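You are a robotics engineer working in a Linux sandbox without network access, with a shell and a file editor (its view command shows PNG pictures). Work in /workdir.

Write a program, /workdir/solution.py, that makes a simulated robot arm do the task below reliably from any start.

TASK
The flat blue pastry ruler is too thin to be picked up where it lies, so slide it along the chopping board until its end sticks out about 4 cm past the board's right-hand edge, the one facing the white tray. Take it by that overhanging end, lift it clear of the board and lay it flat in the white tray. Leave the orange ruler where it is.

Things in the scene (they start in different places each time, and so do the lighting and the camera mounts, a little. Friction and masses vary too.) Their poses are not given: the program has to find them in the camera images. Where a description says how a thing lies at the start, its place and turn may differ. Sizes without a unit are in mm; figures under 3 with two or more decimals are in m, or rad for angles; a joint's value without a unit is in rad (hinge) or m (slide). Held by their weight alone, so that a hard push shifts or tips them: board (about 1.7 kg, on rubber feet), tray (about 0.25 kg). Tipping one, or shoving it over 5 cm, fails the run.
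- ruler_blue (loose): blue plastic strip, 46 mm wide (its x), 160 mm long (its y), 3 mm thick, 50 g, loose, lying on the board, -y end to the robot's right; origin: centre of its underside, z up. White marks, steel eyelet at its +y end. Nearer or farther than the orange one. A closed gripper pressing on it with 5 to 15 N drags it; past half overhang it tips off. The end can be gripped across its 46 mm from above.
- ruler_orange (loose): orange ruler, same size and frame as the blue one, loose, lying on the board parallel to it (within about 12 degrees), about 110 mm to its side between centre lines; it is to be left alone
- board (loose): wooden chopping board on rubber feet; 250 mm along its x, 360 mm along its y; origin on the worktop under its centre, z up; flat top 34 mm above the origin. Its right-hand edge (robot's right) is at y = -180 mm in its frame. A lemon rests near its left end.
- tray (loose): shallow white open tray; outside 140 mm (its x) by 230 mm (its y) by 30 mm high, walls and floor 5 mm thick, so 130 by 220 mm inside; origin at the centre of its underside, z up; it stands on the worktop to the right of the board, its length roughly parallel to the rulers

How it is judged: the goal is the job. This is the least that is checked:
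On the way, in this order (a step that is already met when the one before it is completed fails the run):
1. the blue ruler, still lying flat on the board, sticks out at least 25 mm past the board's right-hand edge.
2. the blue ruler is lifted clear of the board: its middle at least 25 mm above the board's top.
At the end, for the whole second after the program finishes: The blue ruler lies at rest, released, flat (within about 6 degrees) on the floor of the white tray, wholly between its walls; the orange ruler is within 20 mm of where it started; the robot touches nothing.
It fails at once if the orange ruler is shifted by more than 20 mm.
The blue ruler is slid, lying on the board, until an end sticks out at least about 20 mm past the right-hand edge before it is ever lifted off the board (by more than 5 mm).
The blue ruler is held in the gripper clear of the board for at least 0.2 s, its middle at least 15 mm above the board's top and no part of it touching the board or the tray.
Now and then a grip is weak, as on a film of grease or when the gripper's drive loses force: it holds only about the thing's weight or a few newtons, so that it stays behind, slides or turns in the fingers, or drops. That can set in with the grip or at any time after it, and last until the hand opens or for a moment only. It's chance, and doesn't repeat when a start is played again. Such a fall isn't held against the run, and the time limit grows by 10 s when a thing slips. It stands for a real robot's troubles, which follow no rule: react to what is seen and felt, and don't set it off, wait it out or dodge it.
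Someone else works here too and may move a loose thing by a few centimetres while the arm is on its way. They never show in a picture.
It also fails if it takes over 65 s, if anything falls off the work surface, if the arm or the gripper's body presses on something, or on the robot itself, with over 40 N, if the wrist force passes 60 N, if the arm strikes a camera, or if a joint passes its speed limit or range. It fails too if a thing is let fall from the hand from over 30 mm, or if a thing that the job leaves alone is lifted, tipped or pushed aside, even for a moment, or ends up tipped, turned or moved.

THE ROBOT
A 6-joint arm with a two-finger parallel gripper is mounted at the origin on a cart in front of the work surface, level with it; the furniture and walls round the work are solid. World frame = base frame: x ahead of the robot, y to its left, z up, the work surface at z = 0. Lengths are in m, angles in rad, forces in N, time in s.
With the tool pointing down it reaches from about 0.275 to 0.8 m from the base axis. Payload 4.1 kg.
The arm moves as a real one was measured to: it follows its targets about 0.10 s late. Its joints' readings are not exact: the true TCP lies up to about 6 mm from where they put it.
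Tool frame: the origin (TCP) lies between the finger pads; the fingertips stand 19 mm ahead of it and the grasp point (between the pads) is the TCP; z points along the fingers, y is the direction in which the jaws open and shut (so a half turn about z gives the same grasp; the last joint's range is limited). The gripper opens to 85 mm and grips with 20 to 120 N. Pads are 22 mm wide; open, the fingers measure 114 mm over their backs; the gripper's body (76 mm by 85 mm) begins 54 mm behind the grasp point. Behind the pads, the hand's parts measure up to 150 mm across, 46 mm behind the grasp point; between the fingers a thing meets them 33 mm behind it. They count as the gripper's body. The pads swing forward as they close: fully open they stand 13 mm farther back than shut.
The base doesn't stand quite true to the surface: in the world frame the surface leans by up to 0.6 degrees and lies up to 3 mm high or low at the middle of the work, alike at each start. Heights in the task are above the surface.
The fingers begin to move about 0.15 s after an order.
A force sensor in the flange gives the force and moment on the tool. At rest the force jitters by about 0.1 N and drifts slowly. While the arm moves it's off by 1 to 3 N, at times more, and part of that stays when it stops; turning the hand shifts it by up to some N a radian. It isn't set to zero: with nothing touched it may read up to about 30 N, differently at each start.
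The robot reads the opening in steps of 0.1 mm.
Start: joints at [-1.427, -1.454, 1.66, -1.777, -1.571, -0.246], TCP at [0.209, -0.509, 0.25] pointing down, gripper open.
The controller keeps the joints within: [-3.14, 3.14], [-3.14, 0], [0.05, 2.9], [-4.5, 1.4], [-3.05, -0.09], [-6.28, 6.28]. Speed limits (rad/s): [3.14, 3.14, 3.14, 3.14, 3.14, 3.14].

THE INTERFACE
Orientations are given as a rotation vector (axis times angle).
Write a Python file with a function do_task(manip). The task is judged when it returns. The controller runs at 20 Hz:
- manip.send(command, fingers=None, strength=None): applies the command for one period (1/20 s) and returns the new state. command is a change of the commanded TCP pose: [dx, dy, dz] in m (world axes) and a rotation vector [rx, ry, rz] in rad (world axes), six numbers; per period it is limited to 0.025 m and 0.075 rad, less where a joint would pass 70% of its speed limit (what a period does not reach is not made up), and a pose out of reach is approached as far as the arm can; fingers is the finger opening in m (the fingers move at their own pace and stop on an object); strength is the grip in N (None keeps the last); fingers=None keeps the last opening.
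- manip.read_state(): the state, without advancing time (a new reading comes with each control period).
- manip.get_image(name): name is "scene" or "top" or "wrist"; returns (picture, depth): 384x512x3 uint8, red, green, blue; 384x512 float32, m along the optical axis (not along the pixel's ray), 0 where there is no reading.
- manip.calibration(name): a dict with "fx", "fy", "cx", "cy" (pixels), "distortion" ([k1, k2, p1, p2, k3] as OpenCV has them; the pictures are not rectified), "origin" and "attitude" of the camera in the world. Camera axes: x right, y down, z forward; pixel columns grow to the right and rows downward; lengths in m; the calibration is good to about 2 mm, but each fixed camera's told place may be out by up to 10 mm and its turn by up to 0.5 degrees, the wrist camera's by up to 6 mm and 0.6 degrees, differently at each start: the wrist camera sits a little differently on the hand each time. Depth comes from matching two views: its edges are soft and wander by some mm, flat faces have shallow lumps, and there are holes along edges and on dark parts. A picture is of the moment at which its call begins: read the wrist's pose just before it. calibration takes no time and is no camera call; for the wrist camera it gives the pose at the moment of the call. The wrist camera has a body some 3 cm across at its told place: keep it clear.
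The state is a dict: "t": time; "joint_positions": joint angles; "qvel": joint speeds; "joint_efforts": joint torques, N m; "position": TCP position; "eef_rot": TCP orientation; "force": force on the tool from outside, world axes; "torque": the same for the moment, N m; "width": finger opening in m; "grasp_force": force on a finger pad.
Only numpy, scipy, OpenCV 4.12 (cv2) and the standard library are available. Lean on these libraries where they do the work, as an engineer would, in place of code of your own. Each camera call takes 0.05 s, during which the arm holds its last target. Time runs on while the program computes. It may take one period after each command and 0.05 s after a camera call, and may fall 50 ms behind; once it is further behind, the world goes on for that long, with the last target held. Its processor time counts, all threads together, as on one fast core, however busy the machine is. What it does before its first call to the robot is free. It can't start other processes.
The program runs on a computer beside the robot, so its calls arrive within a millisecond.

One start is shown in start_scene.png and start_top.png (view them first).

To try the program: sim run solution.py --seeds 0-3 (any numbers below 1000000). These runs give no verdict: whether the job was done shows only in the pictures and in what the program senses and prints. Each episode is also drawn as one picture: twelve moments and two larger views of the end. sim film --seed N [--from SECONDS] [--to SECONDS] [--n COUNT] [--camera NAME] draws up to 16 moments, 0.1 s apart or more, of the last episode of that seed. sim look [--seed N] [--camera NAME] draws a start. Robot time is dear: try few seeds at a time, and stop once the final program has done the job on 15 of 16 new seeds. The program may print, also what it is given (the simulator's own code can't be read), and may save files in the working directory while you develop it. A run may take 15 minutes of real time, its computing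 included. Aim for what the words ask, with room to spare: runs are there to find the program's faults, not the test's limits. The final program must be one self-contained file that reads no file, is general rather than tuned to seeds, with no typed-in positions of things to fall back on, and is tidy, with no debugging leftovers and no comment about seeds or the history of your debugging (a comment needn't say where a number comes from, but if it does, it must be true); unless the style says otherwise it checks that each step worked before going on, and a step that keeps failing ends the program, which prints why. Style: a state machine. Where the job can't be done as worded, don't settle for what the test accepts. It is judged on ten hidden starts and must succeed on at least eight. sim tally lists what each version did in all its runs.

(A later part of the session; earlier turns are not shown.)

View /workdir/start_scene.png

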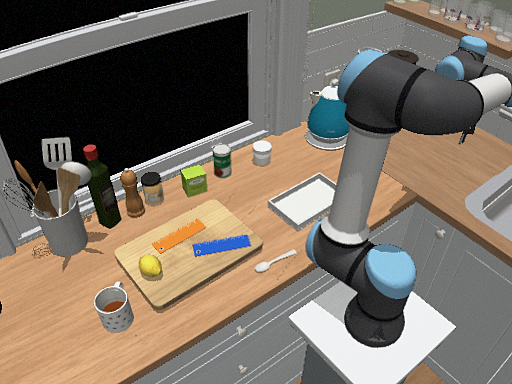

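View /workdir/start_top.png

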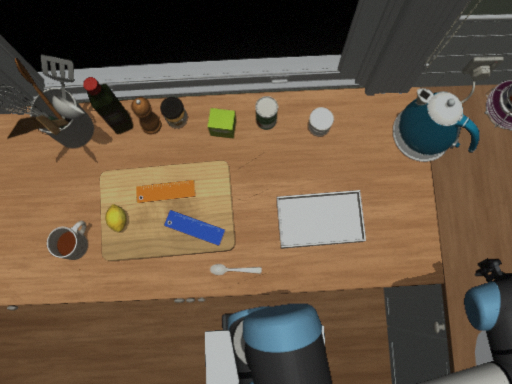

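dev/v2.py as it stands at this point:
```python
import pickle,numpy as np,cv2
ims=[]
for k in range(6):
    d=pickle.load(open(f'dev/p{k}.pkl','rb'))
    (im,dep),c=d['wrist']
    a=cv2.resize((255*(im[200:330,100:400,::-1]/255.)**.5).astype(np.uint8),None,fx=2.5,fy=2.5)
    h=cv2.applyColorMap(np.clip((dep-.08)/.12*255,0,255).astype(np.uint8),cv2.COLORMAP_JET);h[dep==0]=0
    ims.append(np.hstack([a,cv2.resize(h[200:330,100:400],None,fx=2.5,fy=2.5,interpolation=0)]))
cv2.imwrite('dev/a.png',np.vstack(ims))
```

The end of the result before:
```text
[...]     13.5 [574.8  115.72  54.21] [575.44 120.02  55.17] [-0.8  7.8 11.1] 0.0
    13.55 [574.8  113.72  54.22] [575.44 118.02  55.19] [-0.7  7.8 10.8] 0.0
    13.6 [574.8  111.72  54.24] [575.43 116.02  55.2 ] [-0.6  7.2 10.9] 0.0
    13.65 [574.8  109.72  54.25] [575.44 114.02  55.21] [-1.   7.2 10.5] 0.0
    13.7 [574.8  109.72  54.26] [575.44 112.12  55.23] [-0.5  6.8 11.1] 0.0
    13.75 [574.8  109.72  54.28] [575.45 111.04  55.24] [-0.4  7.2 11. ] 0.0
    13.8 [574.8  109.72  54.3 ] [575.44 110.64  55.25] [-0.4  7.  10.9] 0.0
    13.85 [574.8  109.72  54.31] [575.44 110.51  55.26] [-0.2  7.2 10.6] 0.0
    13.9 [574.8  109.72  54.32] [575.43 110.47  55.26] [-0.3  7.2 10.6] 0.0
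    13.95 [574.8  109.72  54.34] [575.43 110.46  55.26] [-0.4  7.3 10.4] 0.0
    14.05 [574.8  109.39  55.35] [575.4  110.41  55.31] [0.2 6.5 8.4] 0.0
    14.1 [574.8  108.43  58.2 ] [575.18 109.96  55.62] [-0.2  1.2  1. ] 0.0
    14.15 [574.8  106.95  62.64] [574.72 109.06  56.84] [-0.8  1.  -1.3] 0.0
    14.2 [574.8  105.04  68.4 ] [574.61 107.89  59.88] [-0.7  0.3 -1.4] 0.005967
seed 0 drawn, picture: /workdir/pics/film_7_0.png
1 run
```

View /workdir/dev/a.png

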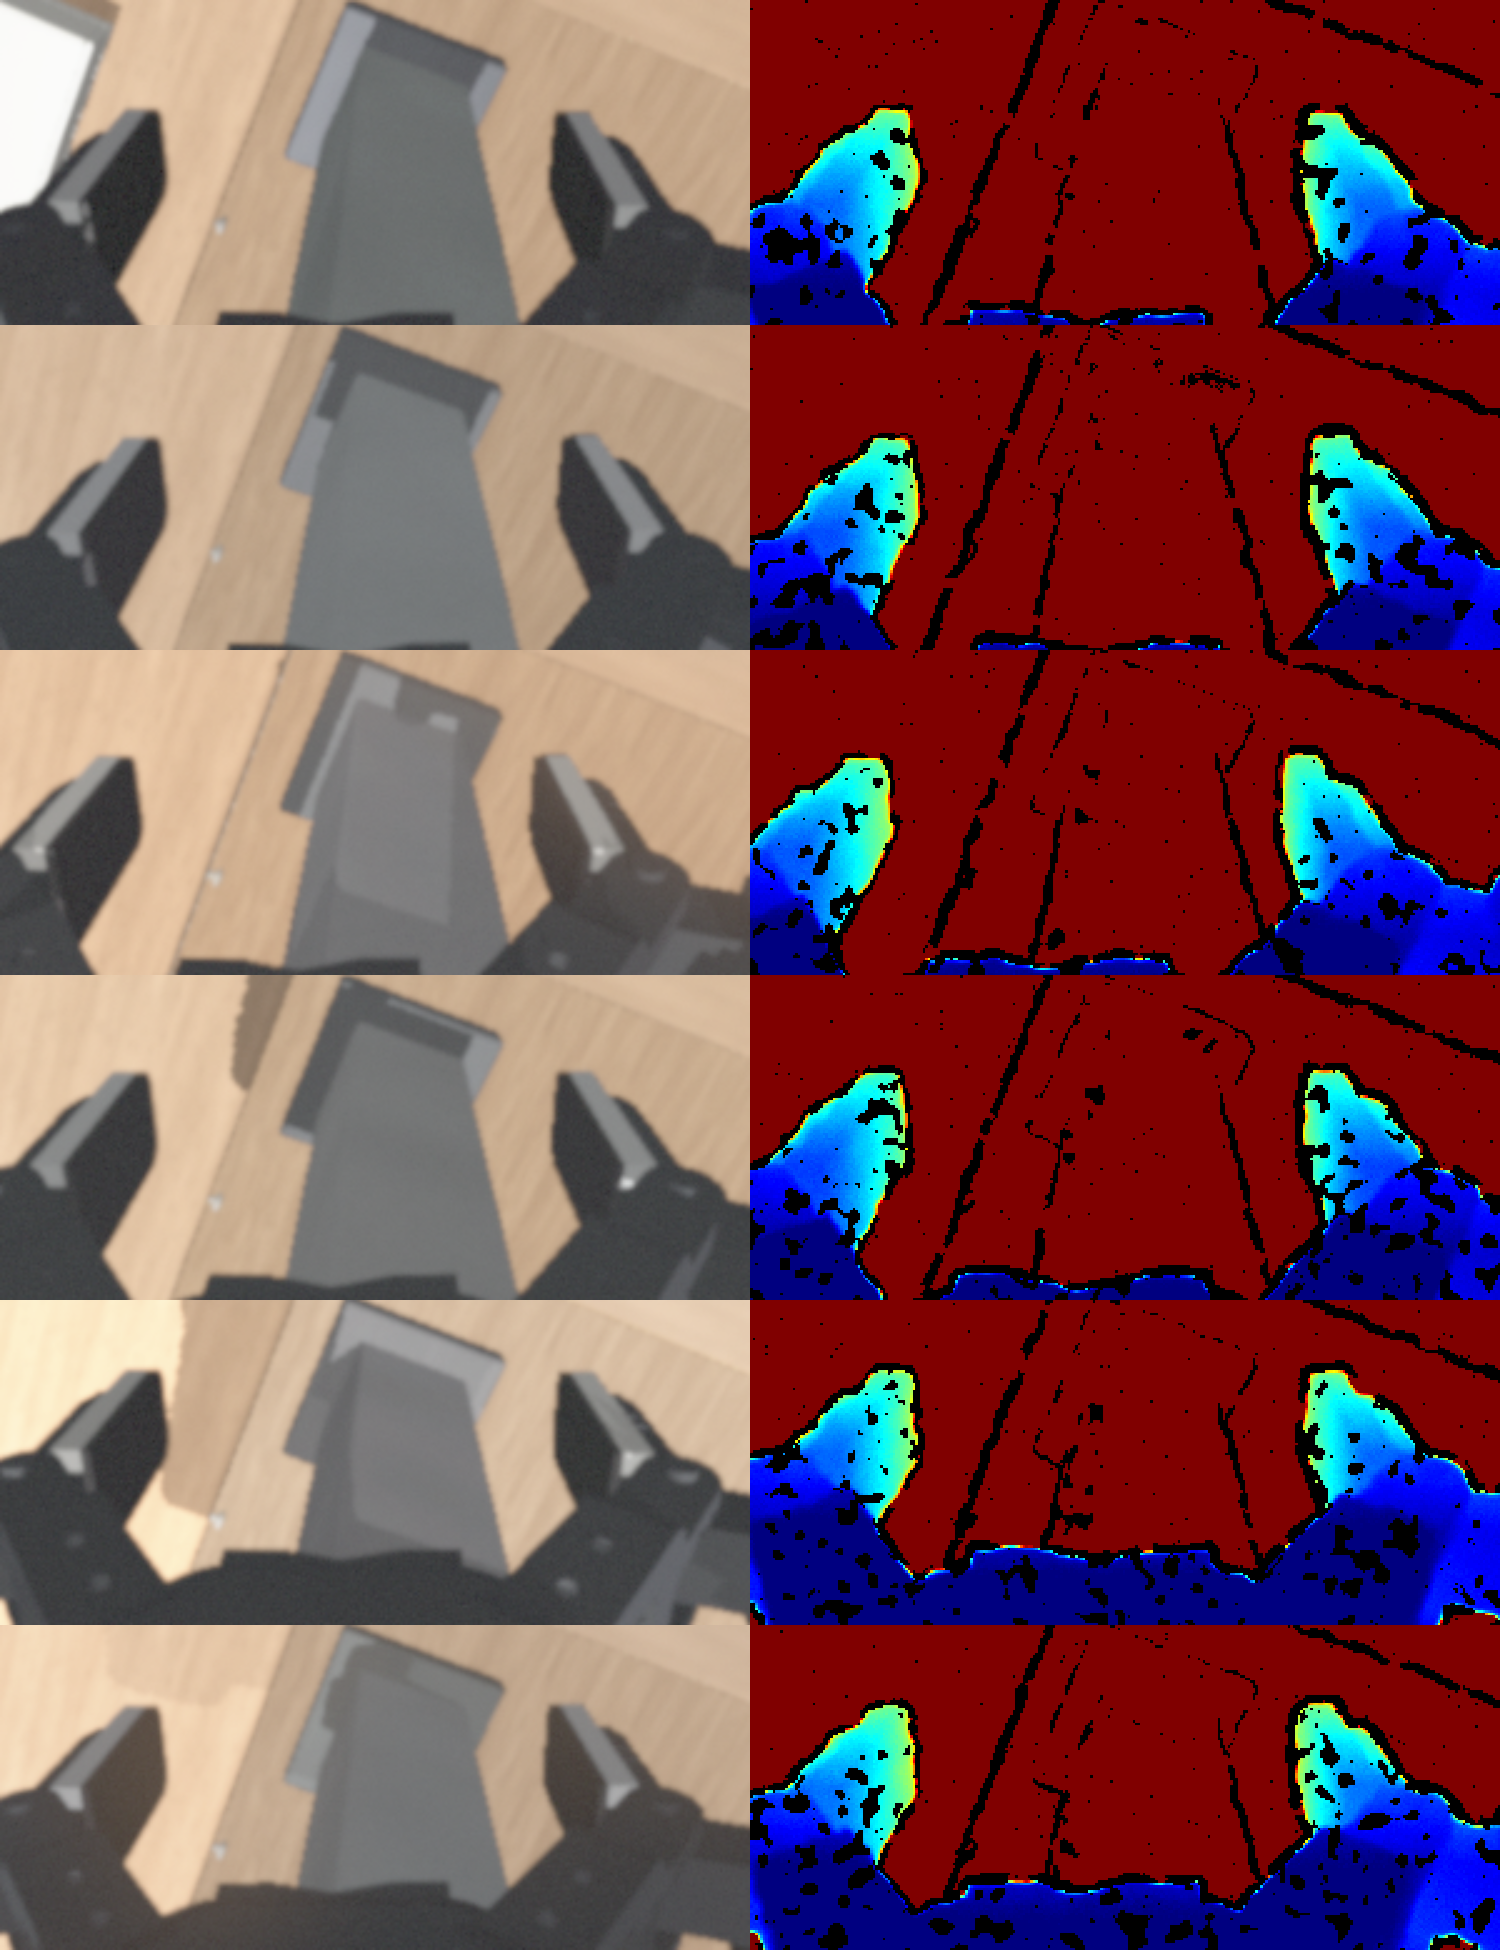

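```bash
cd /workdir; cat > dev/v3.py <<'E'
import pickle,numpy as np,cv2
from scipy.spatial.transform import Rotation as R
L,I=pickle.load(open('dev/exp.pkl','rb'))
rows=[]
for n,im,dep,c,s in I:
    if n!='wrist':continue
    K=np.array([[c['fx'],0,c['cx']],[0,c['fy'],c['cy']],[0,0,1]])
    u,v=np.meshgrid(np.arange(512.),np.arange(384.))
    nn=cv2.undistortPoints(np.stack([u,v],-1).reshape(-1,1,2),K,c['distortion']).reshape(384,512,2)
    W=(np.dstack([nn,np.ones((384,512))])*dep[...,None])@R.from_rotvec(c['attitude']).as_matrix().T+c['origin']
    h=cv2.applyColorMap(np.clip((W[...,2]+.01)/.06*255,0,255).astype(np.uint8),cv2.COLORMAP_JET);h[dep==0]=0
    rows.append(np.hstack([im[...,::-1],h]))
cv2.imwrite('dev/a.png',np.hstack([np.vstack(rows[:3]),np.vstack(rows[3:6])]))
cv2.imwrite('dev/b.png',np.hstack([i[1][...,::-1] for i in I if i[0]!='wrist'][-3:]))
E
python3 dev/v3.py
```

View /workdir/dev/a.png

View /workdir/dev/b.png

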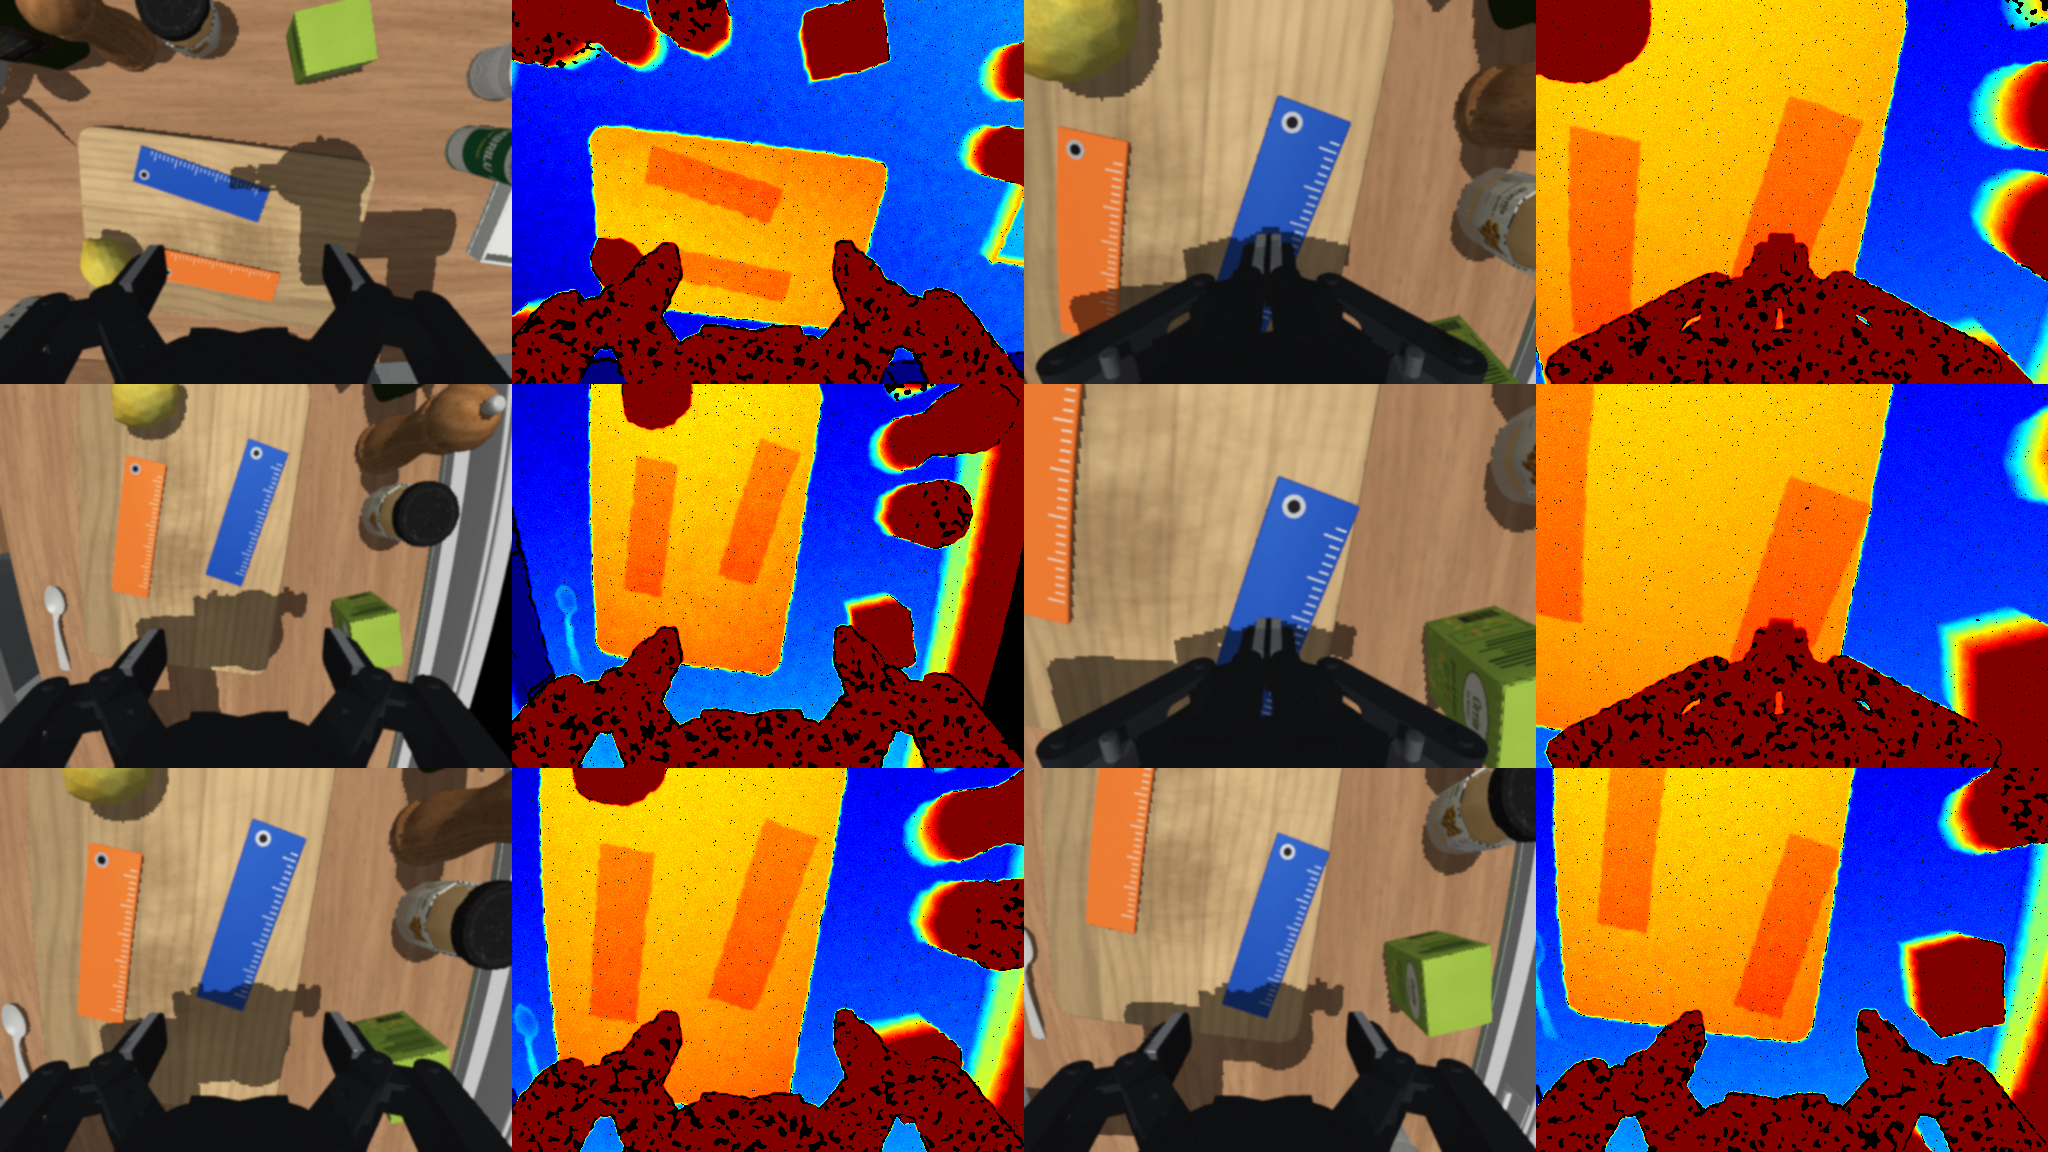

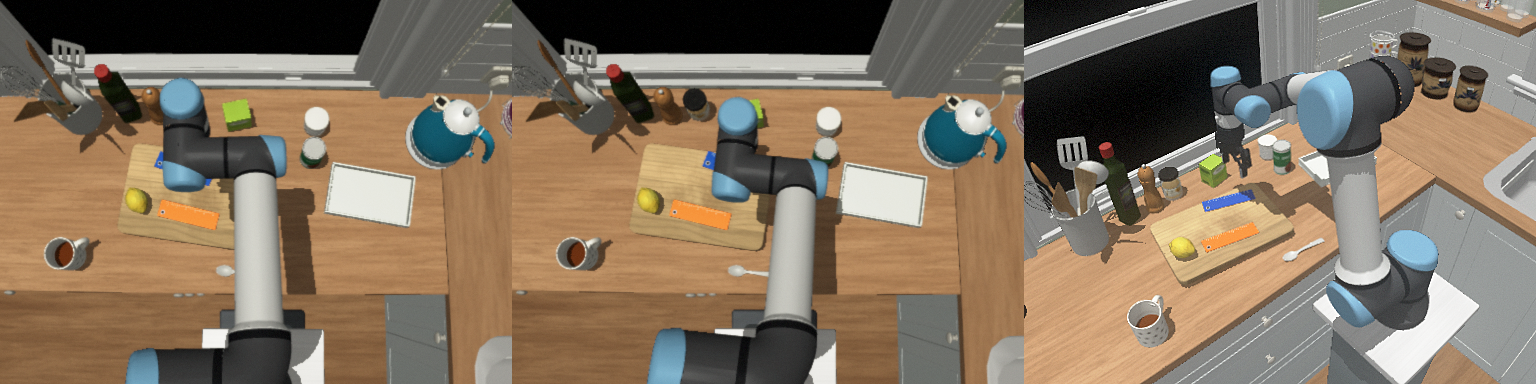

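```bash
cd /workdir; cat > solution.py <<'E'
"""Slide the blue ruler over the board's edge, take it by that end and lay it in the tray.

A state machine (class Job). The top camera gives the rough layout, the wrist camera every
position that matters, and the force sensor the heights. Units: m, rad, N, s.
"""
from collections import Counter
from dataclasses import dataclass

import cv2
import numpy as np
from scipy.optimize import least_squares
from scipy.spatial.transform import Rotation

cv2.setNumThreads(1)

# The things.
RULER_LENGTH, RULER_WIDTH, RULER_THICKNESS = 0.160, 0.046, 0.003
BOARD_SIZE, BOARD_TOP = np.array([0.360, 0.250]), 0.034
TRAY_SIZE, TRAY_RIM, TRAY_WALL = np.array([0.230, 0.140]), 0.030, 0.005

# The robot.
PERIOD = 0.05
TIP_AHEAD = 0.019           # shut fingertips ahead of the TCP
PAD_HALF_WIDTH = 0.011
FULL_OPENING = 0.085
FINGER_LINK = 0.057         # the arc on which the pads swing back as they open
POINT_DOWN = Rotation.from_euler("x", np.pi)
UP = np.array([0.0, 0.0, 1.0])

# The plan.
OVERHANG, OVERHANG_RANGE = 0.040, (0.034, 0.052)
PRESS_FORCE = 9.0
GRIP_FORCE = 50.0
GRIP_FROM_END = 0.018       # middle of the pads from the ruler's end
GRIP_DEPTH = 0.004          # fingertips below the ruler's underside
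APPROACH_OPENING = 0.064
CARRY_HEIGHT = 0.080        # the ruler above the worktop
TOW_HEIGHT = 0.050          # the same for the held end of a ruler that hangs loose
MAX_HAND_TILT = np.radians(30)
SLIP_ANGLE = np.radians(5)
MAX_VISITS = {"inspect": 14, "carry": 8}
DEFAULT_VISITS = 5


class GiveUp(Exception):
    """The job cannot go on; the message says why."""


# ---------------------------------------------------------------------------- geometry

@dataclass
class Frame:
    """A rigid pose. For the ruler, board and tray, x runs along the length, to the robot's left."""
    origin: np.ndarray
    rot: Rotation

    @classmethod
    def level(cls, origin, yaw):
        return cls(np.array(origin, float), Rotation.from_euler("z", yaw))

    @property
    def yaw(self):
        x = self.rot.apply([1, 0, 0])
        return np.arctan2(x[1], x[0])

    @property
    def normal(self):
        return self.rot.apply(UP)

    @property
    def tilt(self):
        return np.arccos(np.clip(self.normal[2], -1, 1))

    def world(self, local):
        return np.asarray(local, float) @ self.rot.as_matrix().T + self.origin

    def local(self, world):
        return (np.asarray(world, float) - self.origin) @ self.rot.as_matrix()

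    def shifted(self, local):
        return Frame(self.world(local), self.rot)

    def raised(self, dz):
        return Frame(self.origin + dz * UP, self.rot)

    def inverse(self):
        return Frame(self.local(np.zeros(3)), self.rot.inv())

    def __mul__(self, other):
        return Frame(self.world(other.origin), self.rot * other.rot)


def ruler_corners(ruler):
    signs = np.array([[1, 1, 0], [1, -1, 0], [-1, 1, 0], [-1, -1, 0]])
    return ruler.world(signs * [RULER_LENGTH / 2, RULER_WIDTH / 2, 0])


def tip_reach(opening):
    """How far the fingertips stand ahead of the TCP at this opening."""
    sideways = opening / 2 - 0.0055
    return TIP_AHEAD - FINGER_LINK + np.sqrt(FINGER_LINK ** 2 - sideways ** 2)


def bounding_rectangle(xy):
    """Centre, direction of the long side (0..pi) and (length, width) of 2-D points."""
    centre, (a, b), degrees = cv2.minAreaRect(np.asarray(xy, np.float32))
    angle = np.radians(degrees if a >= b else degrees + 90) % np.pi
    return np.array(centre), angle, np.array([max(a, b), min(a, b)])


def fit_outline(xy, size, guess):
    """Fit a level rectangle of known size to points on its outline, near a guess.

    What the points leave open stays as guessed. Returns None if too few of them agree.
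    """
    if len(xy) < 60:
        return None
    xy = xy[::len(xy) // 250 + 1]
    start = np.array([*guess.origin[:2], guess.yaw])

    def distance(change):
        x, y, yaw = (start + change).T[..., None]
        dx, dy, c, s = xy[:, 0] - x, xy[:, 1] - y, np.cos(yaw), np.sin(yaw)
        return np.maximum(abs(c * dx + s * dy) - size[0] / 2, abs(c * dy - s * dx) - size[1] / 2)

    shifts, turns = np.linspace(-0.06, 0.06, 13), np.linspace(-0.24, 0.24, 7)
    grid = np.stack(np.meshgrid(shifts, shifts, turns), -1).reshape(-1, 3)
    prior = np.array([0.01, 0.01, 0.001])
    cost = np.minimum(abs(distance(grid)), 0.012).mean(1) + abs(grid) @ prior / 2
    change = least_squares(lambda c: np.r_[distance(c), 10 * prior * c], grid[cost.argmin()],
                           loss="cauchy", f_scale=0.002, x_scale=[1, 1, 8], max_nfev=25).x
    if np.mean(abs(distance(change)) < 0.005) < 0.5:
        return None
    x, y, yaw = start + change
    return Frame.level([x, y, guess.origin[2]], yaw)


# ---------------------------------------------------------------------------- seeing

def square(n):
    return np.ones((n, n), np.uint8)


def blobs(mask, min_pixels):
    """The mask's connected parts, largest first."""
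    _, labels, stats, _ = cv2.connectedComponentsWithStats(mask.astype(np.uint8))
    areas = stats[1:, cv2.CC_STAT_AREA]
    return (labels == i + 1 for i in np.argsort(-areas) if areas[i] >= min_pixels)


class Camera:
    def __init__(self, manip, name):
        self.manip, self.name = manip, name
        self.mount_error = np.zeros(3)      # wrist camera only, in the hand's frame
        c = manip.calibration(name)
        matrix = np.array([[c["fx"], 0, c["cx"]], [0, c["fy"], c["cy"]], [0, 0, 1]])
        pixels = np.dstack(np.meshgrid(np.arange(512.0), np.arange(384.0))).reshape(-1, 1, 2)
        xy = cv2.undistortPoints(pixels, matrix, np.asarray(c["distortion"])).reshape(384, 512, 2)
        self.rays = np.dstack([xy, np.ones((384, 512))]).astype(np.float32)

    def look(self):
        hand = hand_frame(self.manip.read_state())
        c = self.manip.calibration(self.name)
        picture, depth = self.manip.get_image(self.name)
        origin = c["origin"] - hand.rot.apply(self.mount_error)
        rays = cv2.transform(self.rays, Rotation.from_rotvec(c["attitude"]).as_matrix())
        return View(picture, depth, origin, rays, hand)

    def calibrate_on_fingers(self):
        """Find the wrist camera's sideways mounting error from the pads of the open hand."""
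        view = self.look()
        points = view.hand.local(view.points[view.valid & (view.depth < 0.16)])
        points = points[(points[:, 2] > 0.002) & (points[:, 2] < 0.020) & (abs(points[:, 0]) < 0.025)]
        faces = []
        for side in (-1, 1):
            pad = points[abs(side * points[:, 1] - 0.046) < 0.014]
            if len(pad) < 50:
                return
            front = pad[pad[:, 0] > np.percentile(pad[:, 0], 80) - 0.002]
            faces.append(np.median(front, 0))
        x, y, _ = np.mean(faces, 0)
        self.mount_error = np.clip([x - PAD_HALF_WIDTH, y, 0], -0.007, 0.007)


class View:
    """One picture as a cloud of coloured points in the world."""

    def __init__(self, picture, depth, origin, rays, hand):
        self.depth, self.origin, self.rays, self.hand = depth, origin, rays, hand
        self.valid = depth > 0
        self.points = rays * depth[..., None] + origin.astype(np.float32)
        self.hsv = cv2.cvtColor(picture, cv2.COLOR_RGB2HSV)
        self.plane = None

    def colour(self, low, high):
        return cv2.inRange(self.hsv, low, high) > 0

    def white(self):
        return self.colour((0, 0, 30), (180, 65, 255)) & self.valid

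    def height(self, points):
        """Height above the worktop, whose plane is fitted to the wood in view (board included)."""
        if self.plane is None:
            wood = self.points[::5, ::5][(self.colour((5, 66, 30), (32, 190, 255)) & self.valid)[::5, ::5]]
            wood = wood[abs(wood[:, 2] - BOARD_TOP / 2) < 0.04].astype(float)
            if len(wood) < 100:
                raise GiveUp("the worktop is not in view")

            def misfit(surface):
                h = wood[:, 2] - surface
                return h - BOARD_TOP * (h > BOARD_TOP / 2)

            surface = max(np.linspace(-0.016, 0.016, 9), key=lambda z: np.sum(abs(misfit(z)) < 0.004))
            terms = np.c_[wood[:, :2], np.ones(len(wood))]
            for tolerance in (0.008, 0.005, 0.003):
                error = misfit(surface)
                near = abs(error) < tolerance
                self.plane = np.linalg.lstsq(terms[near], (surface + error)[near], rcond=None)[0]
                surface = terms @ self.plane
        a, b, c = (float(v) for v in self.plane)
        return points[..., 2] - (a * points[..., 0] + b * points[..., 1] + c)

    def on_worktop(self, frame):
        return frame and frame.raised(-self.height(frame.origin))

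    def find_rectangle(self, mask, size):
        """The blob of the mask that has about this size, as a frame on the worktop."""
        mask = cv2.morphologyEx(mask.astype(np.uint8), cv2.MORPH_CLOSE, square(3))
        for blob in blobs(cv2.morphologyEx(mask, cv2.MORPH_OPEN, square(7)), 1000):
            centre, yaw, found = bounding_rectangle(self.points[blob & self.valid][:, :2])
            if np.all(abs(found - size) < 0.04):
                return self.on_worktop(Frame.level([*centre, 0], yaw))
        return None

    def find_board(self):
        return self.find_rectangle(self.valid & (abs(self.height(self.points) - BOARD_TOP) < 0.013), BOARD_SIZE)

    def find_tray(self):
        return self.find_rectangle(self.white() & (abs(self.height(self.points) - 0.015) < 0.025), TRAY_SIZE)

    def refine_board(self, guess):
        """Fit the board to the places where its top drops away."""
        h = self.height(self.points)
        top = self.valid & (abs(h - BOARD_TOP) < 0.005) & self.colour((5, 66, 15), (40, 255, 255))
        top = cv2.morphologyEx(top.astype(np.uint8), cv2.MORPH_CLOSE, square(3))
        top = next(blobs(cv2.morphologyEx(top, cv2.MORPH_OPEN, square(5)), 2000), None)
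        if top is None:
            return None
        below = cv2.dilate((self.valid & (h < BOARD_TOP - 0.010)).astype(np.uint8), square(7)) > 0
        border = top & (cv2.erode(top.astype(np.uint8), square(3)) == 0) & below & self.valid
        return self.on_worktop(fit_outline(self.points[border][:, :2], BOARD_SIZE, guess))

    def refine_tray(self, guess):
        """Fit the tray to the points on its rim."""
        rim = self.points[self.white() & (abs(self.height(self.points) - TRAY_RIM + 0.001) < 0.006)]
        rim = rim[np.all(abs(guess.local(rim)[:, :2]) < TRAY_SIZE / 2 + 0.06, 1)]
        return self.on_worktop(fit_outline(rim[:, :2], TRAY_SIZE - TRAY_WALL, guess))

    def find_ruler(self):
        """The visible part of the blue ruler's top face: (frame at its middle, size), or None."""
        blue = cv2.morphologyEx(cv2.inRange(self.hsv, (104, 140, 35), (125, 255, 255)), cv2.MORPH_CLOSE, square(5))
        for blob in blobs(blue, 200):
            blob = blob.astype(np.uint8)
            points = self.points[(cv2.erode(blob, square(5)) > 0) & self.valid]
            if len(points) < 50:
                continue
            points = points[::len(points) // 1500 + 1].astype(float)
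            for _ in range(2):
                middle = points.mean(0)
                normal = np.linalg.eigh(np.cov(points.T))[1][:, 0]
                error = abs((points - middle) @ normal)
                points = points[error <= 3 * np.median(error)]
            normal *= np.sign(normal @ (self.origin - middle))
            face = Frame(middle, Rotation.align_vectors(normal, UP)[0])
            outline = cv2.findContours(blob, cv2.RETR_EXTERNAL, cv2.CHAIN_APPROX_NONE)[0][0][:, 0]
            rays = self.rays[outline[:, 1], outline[:, 0]]
            outline = self.origin + rays * ((middle - self.origin) @ normal / (rays @ normal))[:, None]
            centre, yaw, size = bounding_rectangle(face.local(outline)[:, :2])
            if middle[2] < 0.25 and abs(size[1] - RULER_WIDTH) < 0.012 and size[0] < RULER_LENGTH + 0.02:
                return face * Frame.level([*centre, 0], yaw), size
        return None

    def confirms(self, ruler):
        """Whether the part of the ruler in view still lies where it was found."""
        seen = self.find_ruler()
        if seen is None:
            return False
        part, size = seen
        ends = ruler.local(part.world([[-size[0] / 2, 0, 0], [size[0] / 2, 0, 0]]))
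        return abs(abs(ends[:, 0]).max() - RULER_LENGTH / 2) < 0.006 and abs(ends[:, 1]).max() < 0.006

    def ruler_in_hand(self):
        """The ruler's frame relative to the hand, or None if it is not between the pads."""
        seen = self.find_ruler()
        if seen is None:
            return None
        part, size = self.hand.inverse() * seen[0], seen[1]
        if np.cos(part.yaw) < 0:
            part = part * Frame.level(np.zeros(3), np.pi)
        x, y, z = part.local([0, 0, -0.008])
        if abs(y) > 0.012 or abs(z) > 0.022 or abs(x) > size[0] / 2 + 0.015:
            return None
        hidden = RULER_LENGTH - size[0]
        rear_end_in_view = x + size[0] / 2 < 0.033
        return part.shifted([hidden / 2 if rear_end_in_view else -hidden / 2, 0, 0])


# ---------------------------------------------------------------------------- moving

def hand_frame(state):
    """The frame at the TCP with z up the fingers, y across the jaws and x towards the camera."""
    return Frame(np.array(state["position"]), Rotation.from_rotvec(state["eef_rot"]) * POINT_DOWN)


class Arm:
    def __init__(self, manip):
        self.manip = manip
        self.state = manip.read_state()
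        self.target = hand_frame(self.state)

    def step(self, target, fingers=None):
        turn = (target.rot * self.target.rot.inv()).as_rotvec()
        self.state = self.manip.send(np.r_[target.origin - self.target.origin, turn], fingers, GRIP_FORCE)
        self.target = target

    def wait(self, seconds):
        """Hold still; returns the mean force of the last few periods."""
        forces = []
        for _ in range(round(seconds / PERIOD)):
            self.step(self.target)
            forces.append(self.state["force"])
        return np.mean(forces[-3:], 0)

    def path(self, goal, speed):
        """One target per period on an eased straight line to the goal."""
        start = self.target
        first, last = start.rot.as_euler("ZYX"), goal.rot.as_euler("ZYX")
        distance = np.linalg.norm(goal.origin - start.origin)
        seconds = max(1.5 * distance / speed, 1.5 * np.linalg.norm(last - first) / 1.3, np.sqrt(3 * distance), 0.2)
        for u in np.linspace(0, 1, int(seconds / PERIOD) + 2)[1:]:
            u = u * u * (3 - 2 * u)
            yield Frame(start.origin + u * (goal.origin - start.origin),
                        Rotation.from_euler("ZYX", first + u * (last - first)))

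    def move(self, goal, speed=0.45, fingers=None, watch=None, force_limit=None):
        """Go to the goal. Stops and returns False if watch() fails or the force limit is met."""
        rest = self.state["force"]
        for i, target in enumerate(self.path(goal, speed)):
            self.step(target, fingers)
            if force_limit and np.linalg.norm(self.state["force"] - rest) > force_limit:
                self.step(hand_frame(self.state))
                return False
            if watch and i % 3 == 2 and not watch():
                return False
        return True

    def feel_down(self, distance, force=4.0):
        """Creep along the fingers; True if they touch something within the distance."""
        rest, up = self.wait(0.3), self.target.normal
        steps = max(int(distance / 0.0004), 1)
        for i in range(steps + 2):
            self.step(self.target.shifted([0, 0, -distance / steps * (i < steps)]))
            if (self.state["force"] - rest) @ up > force:
                return True, rest
        return False, rest

    def drag(self, goal, rest):
        """Move level to the goal, pressing down with PRESS_FORCE; False if it jams."""
        z = self.target.origin[2]
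        for target in [*self.path(goal, 0.06), goal, goal, goal]:
            force = self.state["force"] - rest
            if np.linalg.norm(force) > 28:
                return False
            z += np.clip(1.5e-5 * (force[2] - PRESS_FORCE), -2e-4, 2e-4)
            self.step(target.raised(z - target.origin[2]))
        return True

    def set_fingers(self, opening):
        """Open or shut the fingers and wait until they stand."""
        self.step(self.target, opening)
        self.wait(0.25)
        for _ in range(30):
            before = self.state["width"]
            self.wait(0.1)
            if abs(self.state["width"] - before) < 0.0003:
                break


# ---------------------------------------------------------------------------- the job

class Job:
    """Each state is a method that returns the next one, or None when the job is done.

    survey -> inspect -> slide -> inspect -> grasp -> lift -> carry -> place -> inspect.
    Whatever goes wrong leads back to inspect, which decides from where the ruler lies.
    """

    def __init__(self, manip):
        self.top, self.wrist = Camera(manip, "top"), Camera(manip, "wrist")
        self.arm = Arm(manip)
        self.board = self.tray = self.ruler = None
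        self.clutter = None         # points on the tall things about
        self.view = None            # the picture that the ruler was last found in
        self.z_error = 0.0          # height felt minus height seen
        self.grip_along = None      # where along the ruler to take it
        self.pick_pose = None       # the hand when it took the ruler
        self.held = None            # the ruler relative to the hand
        self.loose = False          # the ruler swings freely between the pads
        self.lifted = False         # the ruler has been held clear of the board

    def run(self):
        visits, state = Counter(), self.survey
        while state:
            name = state.__name__
            visits[name] += 1
            if visits[name] > MAX_VISITS.get(name, DEFAULT_VISITS):
                raise GiveUp(f"'{name}' keeps failing")
            self.say(name)
            state = state()

    def say(self, text):
        print(f"{self.arm.state['t']:5.1f} s  {text}")

    # ---- states

    def survey(self):
        """Find everything roughly from above."""
        self.wrist.calibrate_on_fingers()
        view = self.top.look()
        seen, self.board, self.tray = view.find_ruler(), view.find_board(), view.find_tray()
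        missing = [name for name, thing in (("ruler", seen), ("board", self.board), ("tray", self.tray)) if not thing]
        if missing:
            self.say(f"  not found: {', '.join(missing)}")
            return self.survey
        self.ruler = seen[0]
        points = view.points[cv2.erode(view.valid.astype(np.uint8), square(3)) > 0]
        points[:, 2] = view.height(points)
        beyond_robot = points[:, 0] > min(self.board.origin[0], self.tray.origin[0]) - 0.15
        self.clutter = points[beyond_robot & (points[:, 2] > 0.05) & (points[:, 2] < 0.4)][::3]
        return self.inspect

    def inspect(self):
        """Look at the ruler from close by and decide what it needs next."""
        if not self.locate_ruler():
            return self.search
        view, ruler = self.view, self.ruler
        height, flat = view.height(ruler.origin), ruler.tilt < np.radians(4)
        over_tray = np.all(abs(self.tray.local(ruler.origin)[:2]) < TRAY_SIZE / 2 + 0.04)
        if over_tray and self.lifted:
            self.tray = view.refine_tray(self.tray) or self.tray
            room = np.min(TRAY_SIZE / 2 - TRAY_WALL - abs(self.tray.local(ruler_corners(ruler))[:, :2]))
            self.say(f"  {room * 1e3:.0f} mm from the tray's nearest wall, top {height * 1e3:.0f} mm high, "
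                     f"tilted {np.degrees(ruler.tilt):.1f} deg")
            if flat and room > -0.003 and height < TRAY_WALL + RULER_THICKNESS + 0.004:
                self.say("done: the ruler lies flat in the tray")
                return None
        over_board = np.all(abs(self.board.local(ruler.origin)[:2]) < BOARD_SIZE / 2 + 0.03)
        if over_board and flat and abs(height - BOARD_TOP - RULER_THICKNESS) < 0.005:
            board = view.refine_board(self.board)
            if board is None:
                self.say("  the board's edge is not clear")
                return self.inspect
            self.board = board
            ends = board.local(ruler.world([[-RULER_LENGTH / 2, 0, 0], [RULER_LENGTH / 2, 0, 0]]))
            overhang = -BOARD_SIZE[0] / 2 - ends[:, 0].min()
            skew = abs(ruler.yaw - board.yaw)
            self.say(f"  on the board, overhang {overhang * 1e3:.0f} mm, skew {np.degrees(skew):.1f} deg")
            if not (OVERHANG_RANGE[0] < overhang < OVERHANG_RANGE[1] and skew < np.radians(8)):
                return self.slide
            self.grip_along = GRIP_FROM_END - RULER_LENGTH / 2
            return self.grasp
        if self.pick_pose is None:
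            self.say("  the ruler does not lie flat on the board")
            return self.inspect
        self.say(f"  astray, top {height * 1e3:.0f} mm high, tilted {np.degrees(ruler.tilt):.1f} deg")
        self.grip_along = self.best_grip()
        return self.grasp

    def search(self):
        """Look for a lost ruler from high up, and with the top camera."""
        between = (self.board.origin + self.tray.origin) / 2
        self.travel(Frame.level([*between[:2], 0.33], self.board.yaw).shifted([-0.05, 0, 0]))
        seen = self.wrist.look().find_ruler() or self.top.look().find_ruler()
        if seen is None:
            return self.search
        self.ruler = seen[0]
        return self.inspect

    def slide(self):
        """Press on the ruler's middle and drag it, squared up, over the board's right-hand edge."""
        arm, gap = self.arm, 0.009
        press = Frame.level(self.ruler.origin + (TIP_AHEAD + self.z_error) * UP, self.ruler.yaw)
        arm.move(press.raised(0.03), fingers=0.0)
        arm.set_fingers(0.0)
        if not arm.move(press.raised(gap), speed=0.06, force_limit=12) or not self.wrist.look().confirms(self.ruler):
            return self.back_off("the ruler is not where it was seen")
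        touched, rest = arm.feel_down(2 * gap)
        if not touched:
            return self.back_off("the fingertips did not meet the ruler")
        self.z_error += arm.state["position"][2] - press.origin[2]
        limit = BOARD_SIZE[1] / 2 - RULER_WIDTH
        lane = np.clip(self.board.local(self.ruler.origin)[1], -limit, limit)
        goal = self.board.shifted([RULER_LENGTH / 2 - OVERHANG - BOARD_SIZE[0] / 2, lane, 0])
        goal = goal.raised(arm.target.origin[2] - goal.origin[2])
        free = arm.drag(goal, rest)
        self.ruler = Frame(arm.target.origin - TIP_AHEAD * UP, arm.target.rot)
        return self.back_off(None if free else "the ruler jammed")

    def grasp(self):
        """Take the ruler across its width, near the fingertips."""
        arm, gap = self.arm, 0.012
        above = tip_reach(RULER_WIDTH) - RULER_THICKNESS - GRIP_DEPTH
        rot = self.ruler.rot if self.ruler.tilt > np.radians(4) else Rotation.from_euler("z", self.ruler.yaw)
        grip = Frame(self.ruler.world([self.grip_along, 0, 0]), rot).shifted([0, 0, above]).raised(self.z_error)
        arm.move(grip.shifted([0, 0, 0.04]), fingers=APPROACH_OPENING)
        if not arm.move(grip.shifted([0, 0, gap]), speed=0.08, force_limit=12):
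            return self.back_off("something is in the fingers' way")
        if not self.wrist.look().confirms(self.ruler):
            return self.back_off("the ruler is not where it was seen")
        if arm.feel_down(gap)[0]:
            swing = tip_reach(RULER_WIDTH) - tip_reach(arm.state["width"])
            arm.move(hand_frame(arm.state).shifted([0, 0, swing + 0.0002]))
        arm.set_fingers(0.0)
        self.pick_pose, self.loose = arm.target, False
        self.held = self.sense_grip()
        if self.held is None:
            return self.let_go("the fingers missed the ruler")
        return self.lift

    def lift(self):
        """Raise the ruler clear of the board and see that it has come along."""
        arm = self.arm
        level = Frame.level(arm.target.origin, arm.target.yaw)
        z = max(self.carry_z(self.hand_in_tray(), CARRY_HEIGHT), level.origin[2] + 0.02)
        if not arm.move(level.raised(z - level.origin[2]), speed=0.12, watch=self.grip_is_firm):
            return self.put_back
        arm.wait(0.2)
        if not self.grip_is_firm():
            return self.put_back
        self.lifted = True
        return self.carry

    def put_back(self):
        """The ruler slipped close to where it was taken: set it down there for a new grip."""
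        if self.sense_grip() is None:
            return self.let_go("the ruler has dropped")
        self.arm.move(self.pick_pose, speed=0.08, force_limit=15)
        return self.let_go("the ruler slipped and was put back")

    def carry(self):
        """Bring the ruler over the tray, measuring the tray on the way."""
        arm = self.arm
        watch = self.sense_grip if self.loose else self.grip_is_firm
        z = self.carry_z(self.hand_in_tray(), TOW_HEIGHT if self.loose else CARRY_HEIGHT)
        for short_of_goal in (0.10, 0.0, 0.0):
            goal = self.hand_in_tray()
            if short_of_goal > self.tray.local(arm.target.origin)[0] - self.tray.local(goal.origin)[0] > 0:
                continue
            along = self.tray.rot.apply([short_of_goal, 0, 0])
            goal = Frame(np.r_[(goal.origin + along)[:2], z], goal.rot)
            if not arm.move(goal, speed=0.12 if self.loose else 0.3, watch=watch):
                return self.steady
            arm.wait(0.1)
            before, tray = self.tray, self.wrist.look().refine_tray(self.tray)
            self.tray = tray or before
            if not watch():
                return self.steady
            if not short_of_goal and tray and np.linalg.norm((tray.origin - before.origin)[:2]) < 0.008:
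                return self.place
        self.say("  the tray's place is not certain")
        return self.carry

    def steady(self):
        """The ruler has moved in the fingers on the way: level it again, or else tow it."""
        arm = self.arm
        arm.wait(0.1)
        held = self.sense_grip()
        if held is None:
            return self.let_go("the ruler has dropped")
        if np.linalg.norm((arm.target.origin - self.pick_pose.origin)[:2]) < 0.06:
            return self.put_back
        self.held = held
        arm.move(Frame(arm.target.origin, self.levelling(arm.target.yaw)))
        arm.wait(0.1)
        if not self.grip_is_firm():
            self.say("  the ruler hangs loose")
            self.loose = True
            x = -held.local([0, 0, -0.01])[0]
            self.held = Frame.level([x, 0, GRIP_DEPTH + RULER_THICKNESS - tip_reach(RULER_WIDTH)], 0)
        return self.carry

    def place(self):
        """Lower the ruler until the fingertips meet the tray's floor, then let go."""
        arm, gap = self.arm, 0.008
        goal = self.hand_in_tray()
        tips = goal.world([[side * PAD_HALF_WIDTH, 0, -tip_reach(RULER_WIDTH)] for side in (-1, 1)])
        goal = goal.raised(self.tray.origin[2] + TRAY_WALL + self.z_error - tips[:, 2].min())
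        above = arm.target
        if not (arm.move(goal.raised(gap), speed=0.08, force_limit=15) and arm.feel_down(2.5 * gap)[0]):
            self.say("  the tray's floor is not where it was seen")
            arm.move(above, speed=0.12)
            return self.carry
        arm.move(hand_frame(arm.state).raised(0.0005))
        return self.let_go(None)

    # ---- steps that the states share

    def let_go(self, trouble):
        if self.held is not None:
            self.ruler = self.arm.target * self.held
        self.held = None
        self.arm.set_fingers(RULER_WIDTH + 0.014)
        return self.back_off(trouble)

    def back_off(self, trouble):
        if trouble:
            self.say(f"  {trouble}")
        self.arm.move(self.arm.target.raised(0.035), speed=0.15)
        return self.inspect

    def travel(self, goal):
        """Move the empty hand, opening it, over whatever stands in the way."""
        arm = self.arm
        z = self.clearance_z(goal)
        if arm.target.origin[2] < z:
            arm.move(arm.target.raised(z - arm.target.origin[2]))
        arm.move(goal.raised(max(z - goal.origin[2], 0)), fingers=FULL_OPENING)
        arm.wait(0.2)

    def locate_ruler(self):
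        """Aim the wrist camera at the ruler, from higher up if need be, until all of it is in view."""
        for z in (0.21 if self.view is None else 0.16, 0.22, 0.27):
            yaw = self.ruler.yaw
            self.travel(Frame.level([*self.ruler.origin[:2], z], yaw).shifted([-0.04, 0, 0]))
            view = self.wrist.look()
            seen = view.find_ruler()
            if seen:
                self.ruler, self.view = seen[0], view
                if abs(seen[1][0] - RULER_LENGTH) < 0.007:
                    return True
        return False

    def best_grip(self):
        """The place along a fallen ruler with the most room for the fingertips beside it."""
        points = self.ruler.local(self.view.points[::2, ::2][self.view.valid[::2, ::2]])
        beside = points[(abs(abs(points[:, 1]) - 0.038) < 0.009) & (points[:, 2] < 0.07)]
        end = RULER_LENGTH / 2 - GRIP_FROM_END

        def merit(along):
            under = beside[abs(beside[:, 0] - along) < PAD_HALF_WIDTH + 0.007, 2]
            room = -np.percentile(under, 98) if len(under) > 20 else 0.0
            return min(room, 0.010) - 0.015 * abs(along)

        return max(np.linspace(-end, end, 32), key=merit)

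    def sense_grip(self):
        """The ruler relative to the hand, if the fingers feel it and the camera sees it there."""
        if abs(self.arm.state["width"] - RULER_WIDTH) > 0.005:
            return None
        return self.wrist.look().ruler_in_hand()

    def grip_is_firm(self):
        now = self.sense_grip()
        return (now is not None and now.normal @ self.held.normal > np.cos(SLIP_ANGLE)
                and np.linalg.norm(now.origin - self.held.origin) < 0.012)

    def levelling(self, yaw):
        """The hand's orientation that holds the ruler level, as far as the hand may tilt."""
        pitch = np.clip(self.held.rot.as_euler("ZYX")[1], -MAX_HAND_TILT, MAX_HAND_TILT)
        return Rotation.from_euler("ZY", [yaw, -pitch if abs(pitch) > np.radians(2) else 0])

    def hand_in_tray(self):
        """The hand's pose that puts the held ruler in the middle of the tray."""
        rot = self.levelling(self.tray.yaw)
        return Frame(self.tray.origin - rot.apply(self.held.origin * [1, 0, 1]), rot)

    def carry_z(self, goal, ruler_height):
        z = self.board.origin[2] + self.z_error + ruler_height + 0.010
        return max(z, self.clearance_z(goal, self.held.origin[0]))

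    def clearance_z(self, goal, ruler_at=None):
        """The lowest TCP height that clears the clutter on the straight way to the goal."""
        margin = 0.02
        # Parts of the hand: middle along x, half length, half width, underside above the TCP.
        parts = [(0, 0.015, 0.057, -TIP_AHEAD), (0, 0.04, 0.075, 0.025)]
        if ruler_at is not None:
            parts.append((ruler_at, RULER_LENGTH / 2, RULER_WIDTH / 2, -TIP_AHEAD))
        start, z = self.arm.target, 0.0
        for u in np.linspace(0, 1, 12):
            hand = Frame.level(start.origin + u * (goal.origin - start.origin), start.yaw + u * (goal.yaw - start.yaw))
            x, y, _ = hand.local(self.clutter).T
            for middle, half_length, half_width, underside in parts:
                under = (abs(x - middle) < half_length + margin) & (abs(y) < half_width + margin)
                if under.any():
                    z = max(z, self.clutter[under, 2].max() + margin - underside)
        return z


def do_task(manip):
    try:
        Job(manip).run()
    except GiveUp as reason:
        print(f"giving up: {reason}")
E
cat > dev/off.py <<'E'
import sys,pickle,time,numpy as np
sys.path.insert(0,'/workdir')
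from solution import *
class M:
    def __init__(s,d):s.d=d
    def calibration(s,n):return s.d[n][1]
    def get_image(s,n):return s.d[n][0]
    def read_state(s):return s.d['s']
def F(f):return None if f is None else ((f.origin*1e3).round(1),round(np.degrees(f.yaw),1),round(np.degrees(f.tilt),1))
if __name__=='__main__':
  for k in range(6):
    d=pickle.load(open(f'dev/p{k}.pkl','rb'));j=Job(M(d));t=time.time();print(j.survey().__name__,time.time()-t,(j.wrist.mount_error*1e3).round(1),F(j.ruler),F(j.board),F(j.tray),len(j.clutter))
    if k==0:j0=j
  L,I=pickle.load(open('dev/exp.pkl','rb'))
  for n,im,dep,c,s in I:
    m=M({n:((im,dep),c),'s':s});cam=Camera(m,n)
    if n=='top' and s['t']<1:
        v=cam.look();b=v.find_board();tr=v.find_tray();print(F(b),F(tr))
    if n!='wrist':continue
    if s['width']>.08:cam.calibrate_on_fingers()
    t=time.time();v=cam.look();r=v.find_ruler();t1=time.time();bb=v.refine_board(b);t2=time.time()
    print((cam.mount_error*1e3).round(1),F(r[0]),r[1].round(4),v.height(r[0].origin),F(bb),round(t1-t,3),round(t2-t1,3))
E
python3 dev/off.py
```

```text
Traceback (most recent call last):
  File "/workdir/dev/off.py", line 12, in <module>
    d=pickle.load(open(f'dev/p{k}.pkl','rb'));j=Job(M(d));t=time.time();print(j.survey().__name__,time.time()-t,(j.wrist.mount_error*1e3).round(1),F(j.ruler),F(j.board),F(j.tray),len(j.clutter))
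                                                                              ~~~~~~~~^^
  File "/workdir/solution.py", line 430, in survey
    seen, self.board, self.tray = view.find_ruler(), view.find_board(), view.find_tray()
                                                     ~~~~~~~~~~~~~~~^^
  File "/workdir/solution.py", line 236, in find_board
    return self.find_rectangle(self.valid & (abs(self.height(self.points) - BOARD_TOP) < 0.013), BOARD_SIZE)
           ~~~~~~~~~~~~~~~~~~~^^^^^^^^^^^^^^^^^^^^^^^^^^^^^^^^^^^^^^^^^^^^^^^^^^^^^^^^^^^^^^^^^^^^^^^^^^^^^^
  File "/workdir/solution.py", line 230, in find_rectangle
    centre, yaw, found = bounding_rectangle(self.points[blob & self.valid][:, :2])
                         ~~~~~~~~~~~~~~~~~~^^^^^^^^^^^^^^^^^^^^^^^^^^^^^^^^^^^^^^^
  File "/workdir/solution.py", line 106, in bounding_rectangle
    centre, (a, b), degrees = cv2.minAreaRect(np.asarray(xy, np.float32))
                              ~~~~~~~~~~~~~~~^^^^^^^^^^^^^^^^^^^^^^^^^^^^
cv2.error: OpenCV(4.12.0) /io/opencv/modules/imgproc/src/convhull.cpp:143: error: (-215:Assertion failed) total >= 0 && (depth == CV_32F || depth == CV_32S) in function 'convexHull'
```

```bash
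cd /workdir; sed -i 's/cv2.minAreaRect(np.asarray(xy, np.float32))/cv2.minAreaRect(np.ascontiguousarray(xy, np.float32))/' solution.py; python3 dev/off.py
```

```text
inspect 0.05423402786254883 [-5.6 -0.5  0. ] (array([567.2,  87.5,  42.7]), np.float64(72.1), np.float64(6.4)) (array([506.1, 124. ,   2.7]), np.float64(83.1), np.float64(0.0)) (array([ 423.2, -280.5,    4.3]), np.float64(86.8), np.float64(0.0)) 7504
inspect 0.035527944564819336 [-4.7 -2.1  0. ] (array([579.6, 215.1,  33.4]), np.float64(70.7), np.float64(5.0)) (array([510.4, 202.6,  -4.6]), np.float64(82.0), np.float64(0.0)) (array([ 513.7, -293.7,   -0.9]), np.float64(80.0), np.float64(0.0)) 7412
inspect 0.03861641883850098 [-3.8  3.9  0. ] (array([561. ,  82.2,  25.4]), np.float64(103.3), np.float64(0.9)) (array([509.3, 130.3, -12.2]), np.float64(97.4), np.float64(0.0)) (array([ 557. , -223.6,  -11.2]), np.float64(95.2), np.float64(0.0)) 7517
inspect 0.048754215240478516 [-0.6 -0.2  0. ] (array([633.2, 102.4,  32.1]), np.float64(98.7), np.float64(2.4)) (array([557.7, 103.5,  -3.9]), np.float64(90.8), np.float64(0.0)) (array([ 489.7, -327.1,    1.2]), np.float64(80.5), np.float64(0.0)) 7493
inspect 0.049123287200927734 [ 2.6 -1.4  0. ] (array([406.6, 189.5,  26.4]), np.float64(75.4), np.float64(2.6)) (array([461.2, 257.9,  -9.8]), np.float64(85.5), np.float64(0.0)) (array([ 554.6, -233.5,   -5.7]), np.float64(91.2), np.float64(0.0)) 7565
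inspect 0.049886465072631836 [ 0.3 -0.4  0. ] (array([593. ,  60.4,  26.5]), np.float64(81.5), np.float64(2.9)) (array([541.1, 132.2, -12. ]), np.float64(82.7), np.float64(0.0)) (array([ 468.8, -336.5,   -8.8]), np.float64(93.5), np.float64(0.0)) 7597
(array([507.9, 199.9,  -4.6]), np.float64(81.1), np.float64(0.0)) (array([ 513.3, -293. ,   -0.8]), np.float64(80.9), np.float64(0.0))
[-4.8 -2.   0. ] (array([575.3, 212.4,  36.8]), np.float64(70.5), np.float64(1.2)) [0.1572 0.044 ] 0.03735094110532111 (array([500.1, 193.5,  -1.1]), np.float64(82.8), np.float64(0.0)) 0.012 0.037
[-4.7 -2.   0. ] (array([573. , 211.1,  36.3]), np.float64(70.5), np.float64(1.3)) [0.1574 0.0435] 0.03753471794911595 (array([499.2, 195.7,  -1.2]), np.float64(82.9), np.float64(0.0)) 0.009 0.022
[-4.6 -2.2  0. ] (array([573.7, 212.1,  36.5]), np.float64(70.6), np.float64(1.3)) [0.1577 0.0442] 0.037605882148229894 (array([499. , 195.4,  -1.2]), np.float64(82.6), np.float64(0.0)) 0.008 0.022
[0. 0. 0.] (array([581.7, 223. ,  36.8]), np.float64(70.6), np.float64(1.1)) [0.1273 0.0445] 0.03777961682229154 (array([508.5, 242.6,  -2. ]), np.float64(82.4), np.float64(0.0)) 0.013 0.026
[0. 0. 0.] (array([584.4, 130.6,  37.2]), np.float64(70.5), np.float64(1.2)) [0.1156 0.0448] 0.03777837349900688 (array([500.6, 189.5,  -2.7]), np.float64(82.1), np.float64(0.0)) 0.013 0.028
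[-4.8 -1.9  0. ] (array([574.2, 113.7,  37.4]), np.float64(70.3), np.float64(1.4)) [0.1575 0.0443] 0.037608636581358976 (array([498.2, 196.1,  -2.5]), np.float64(82.7), np.float64(0.0)) 0.013 0.033
```

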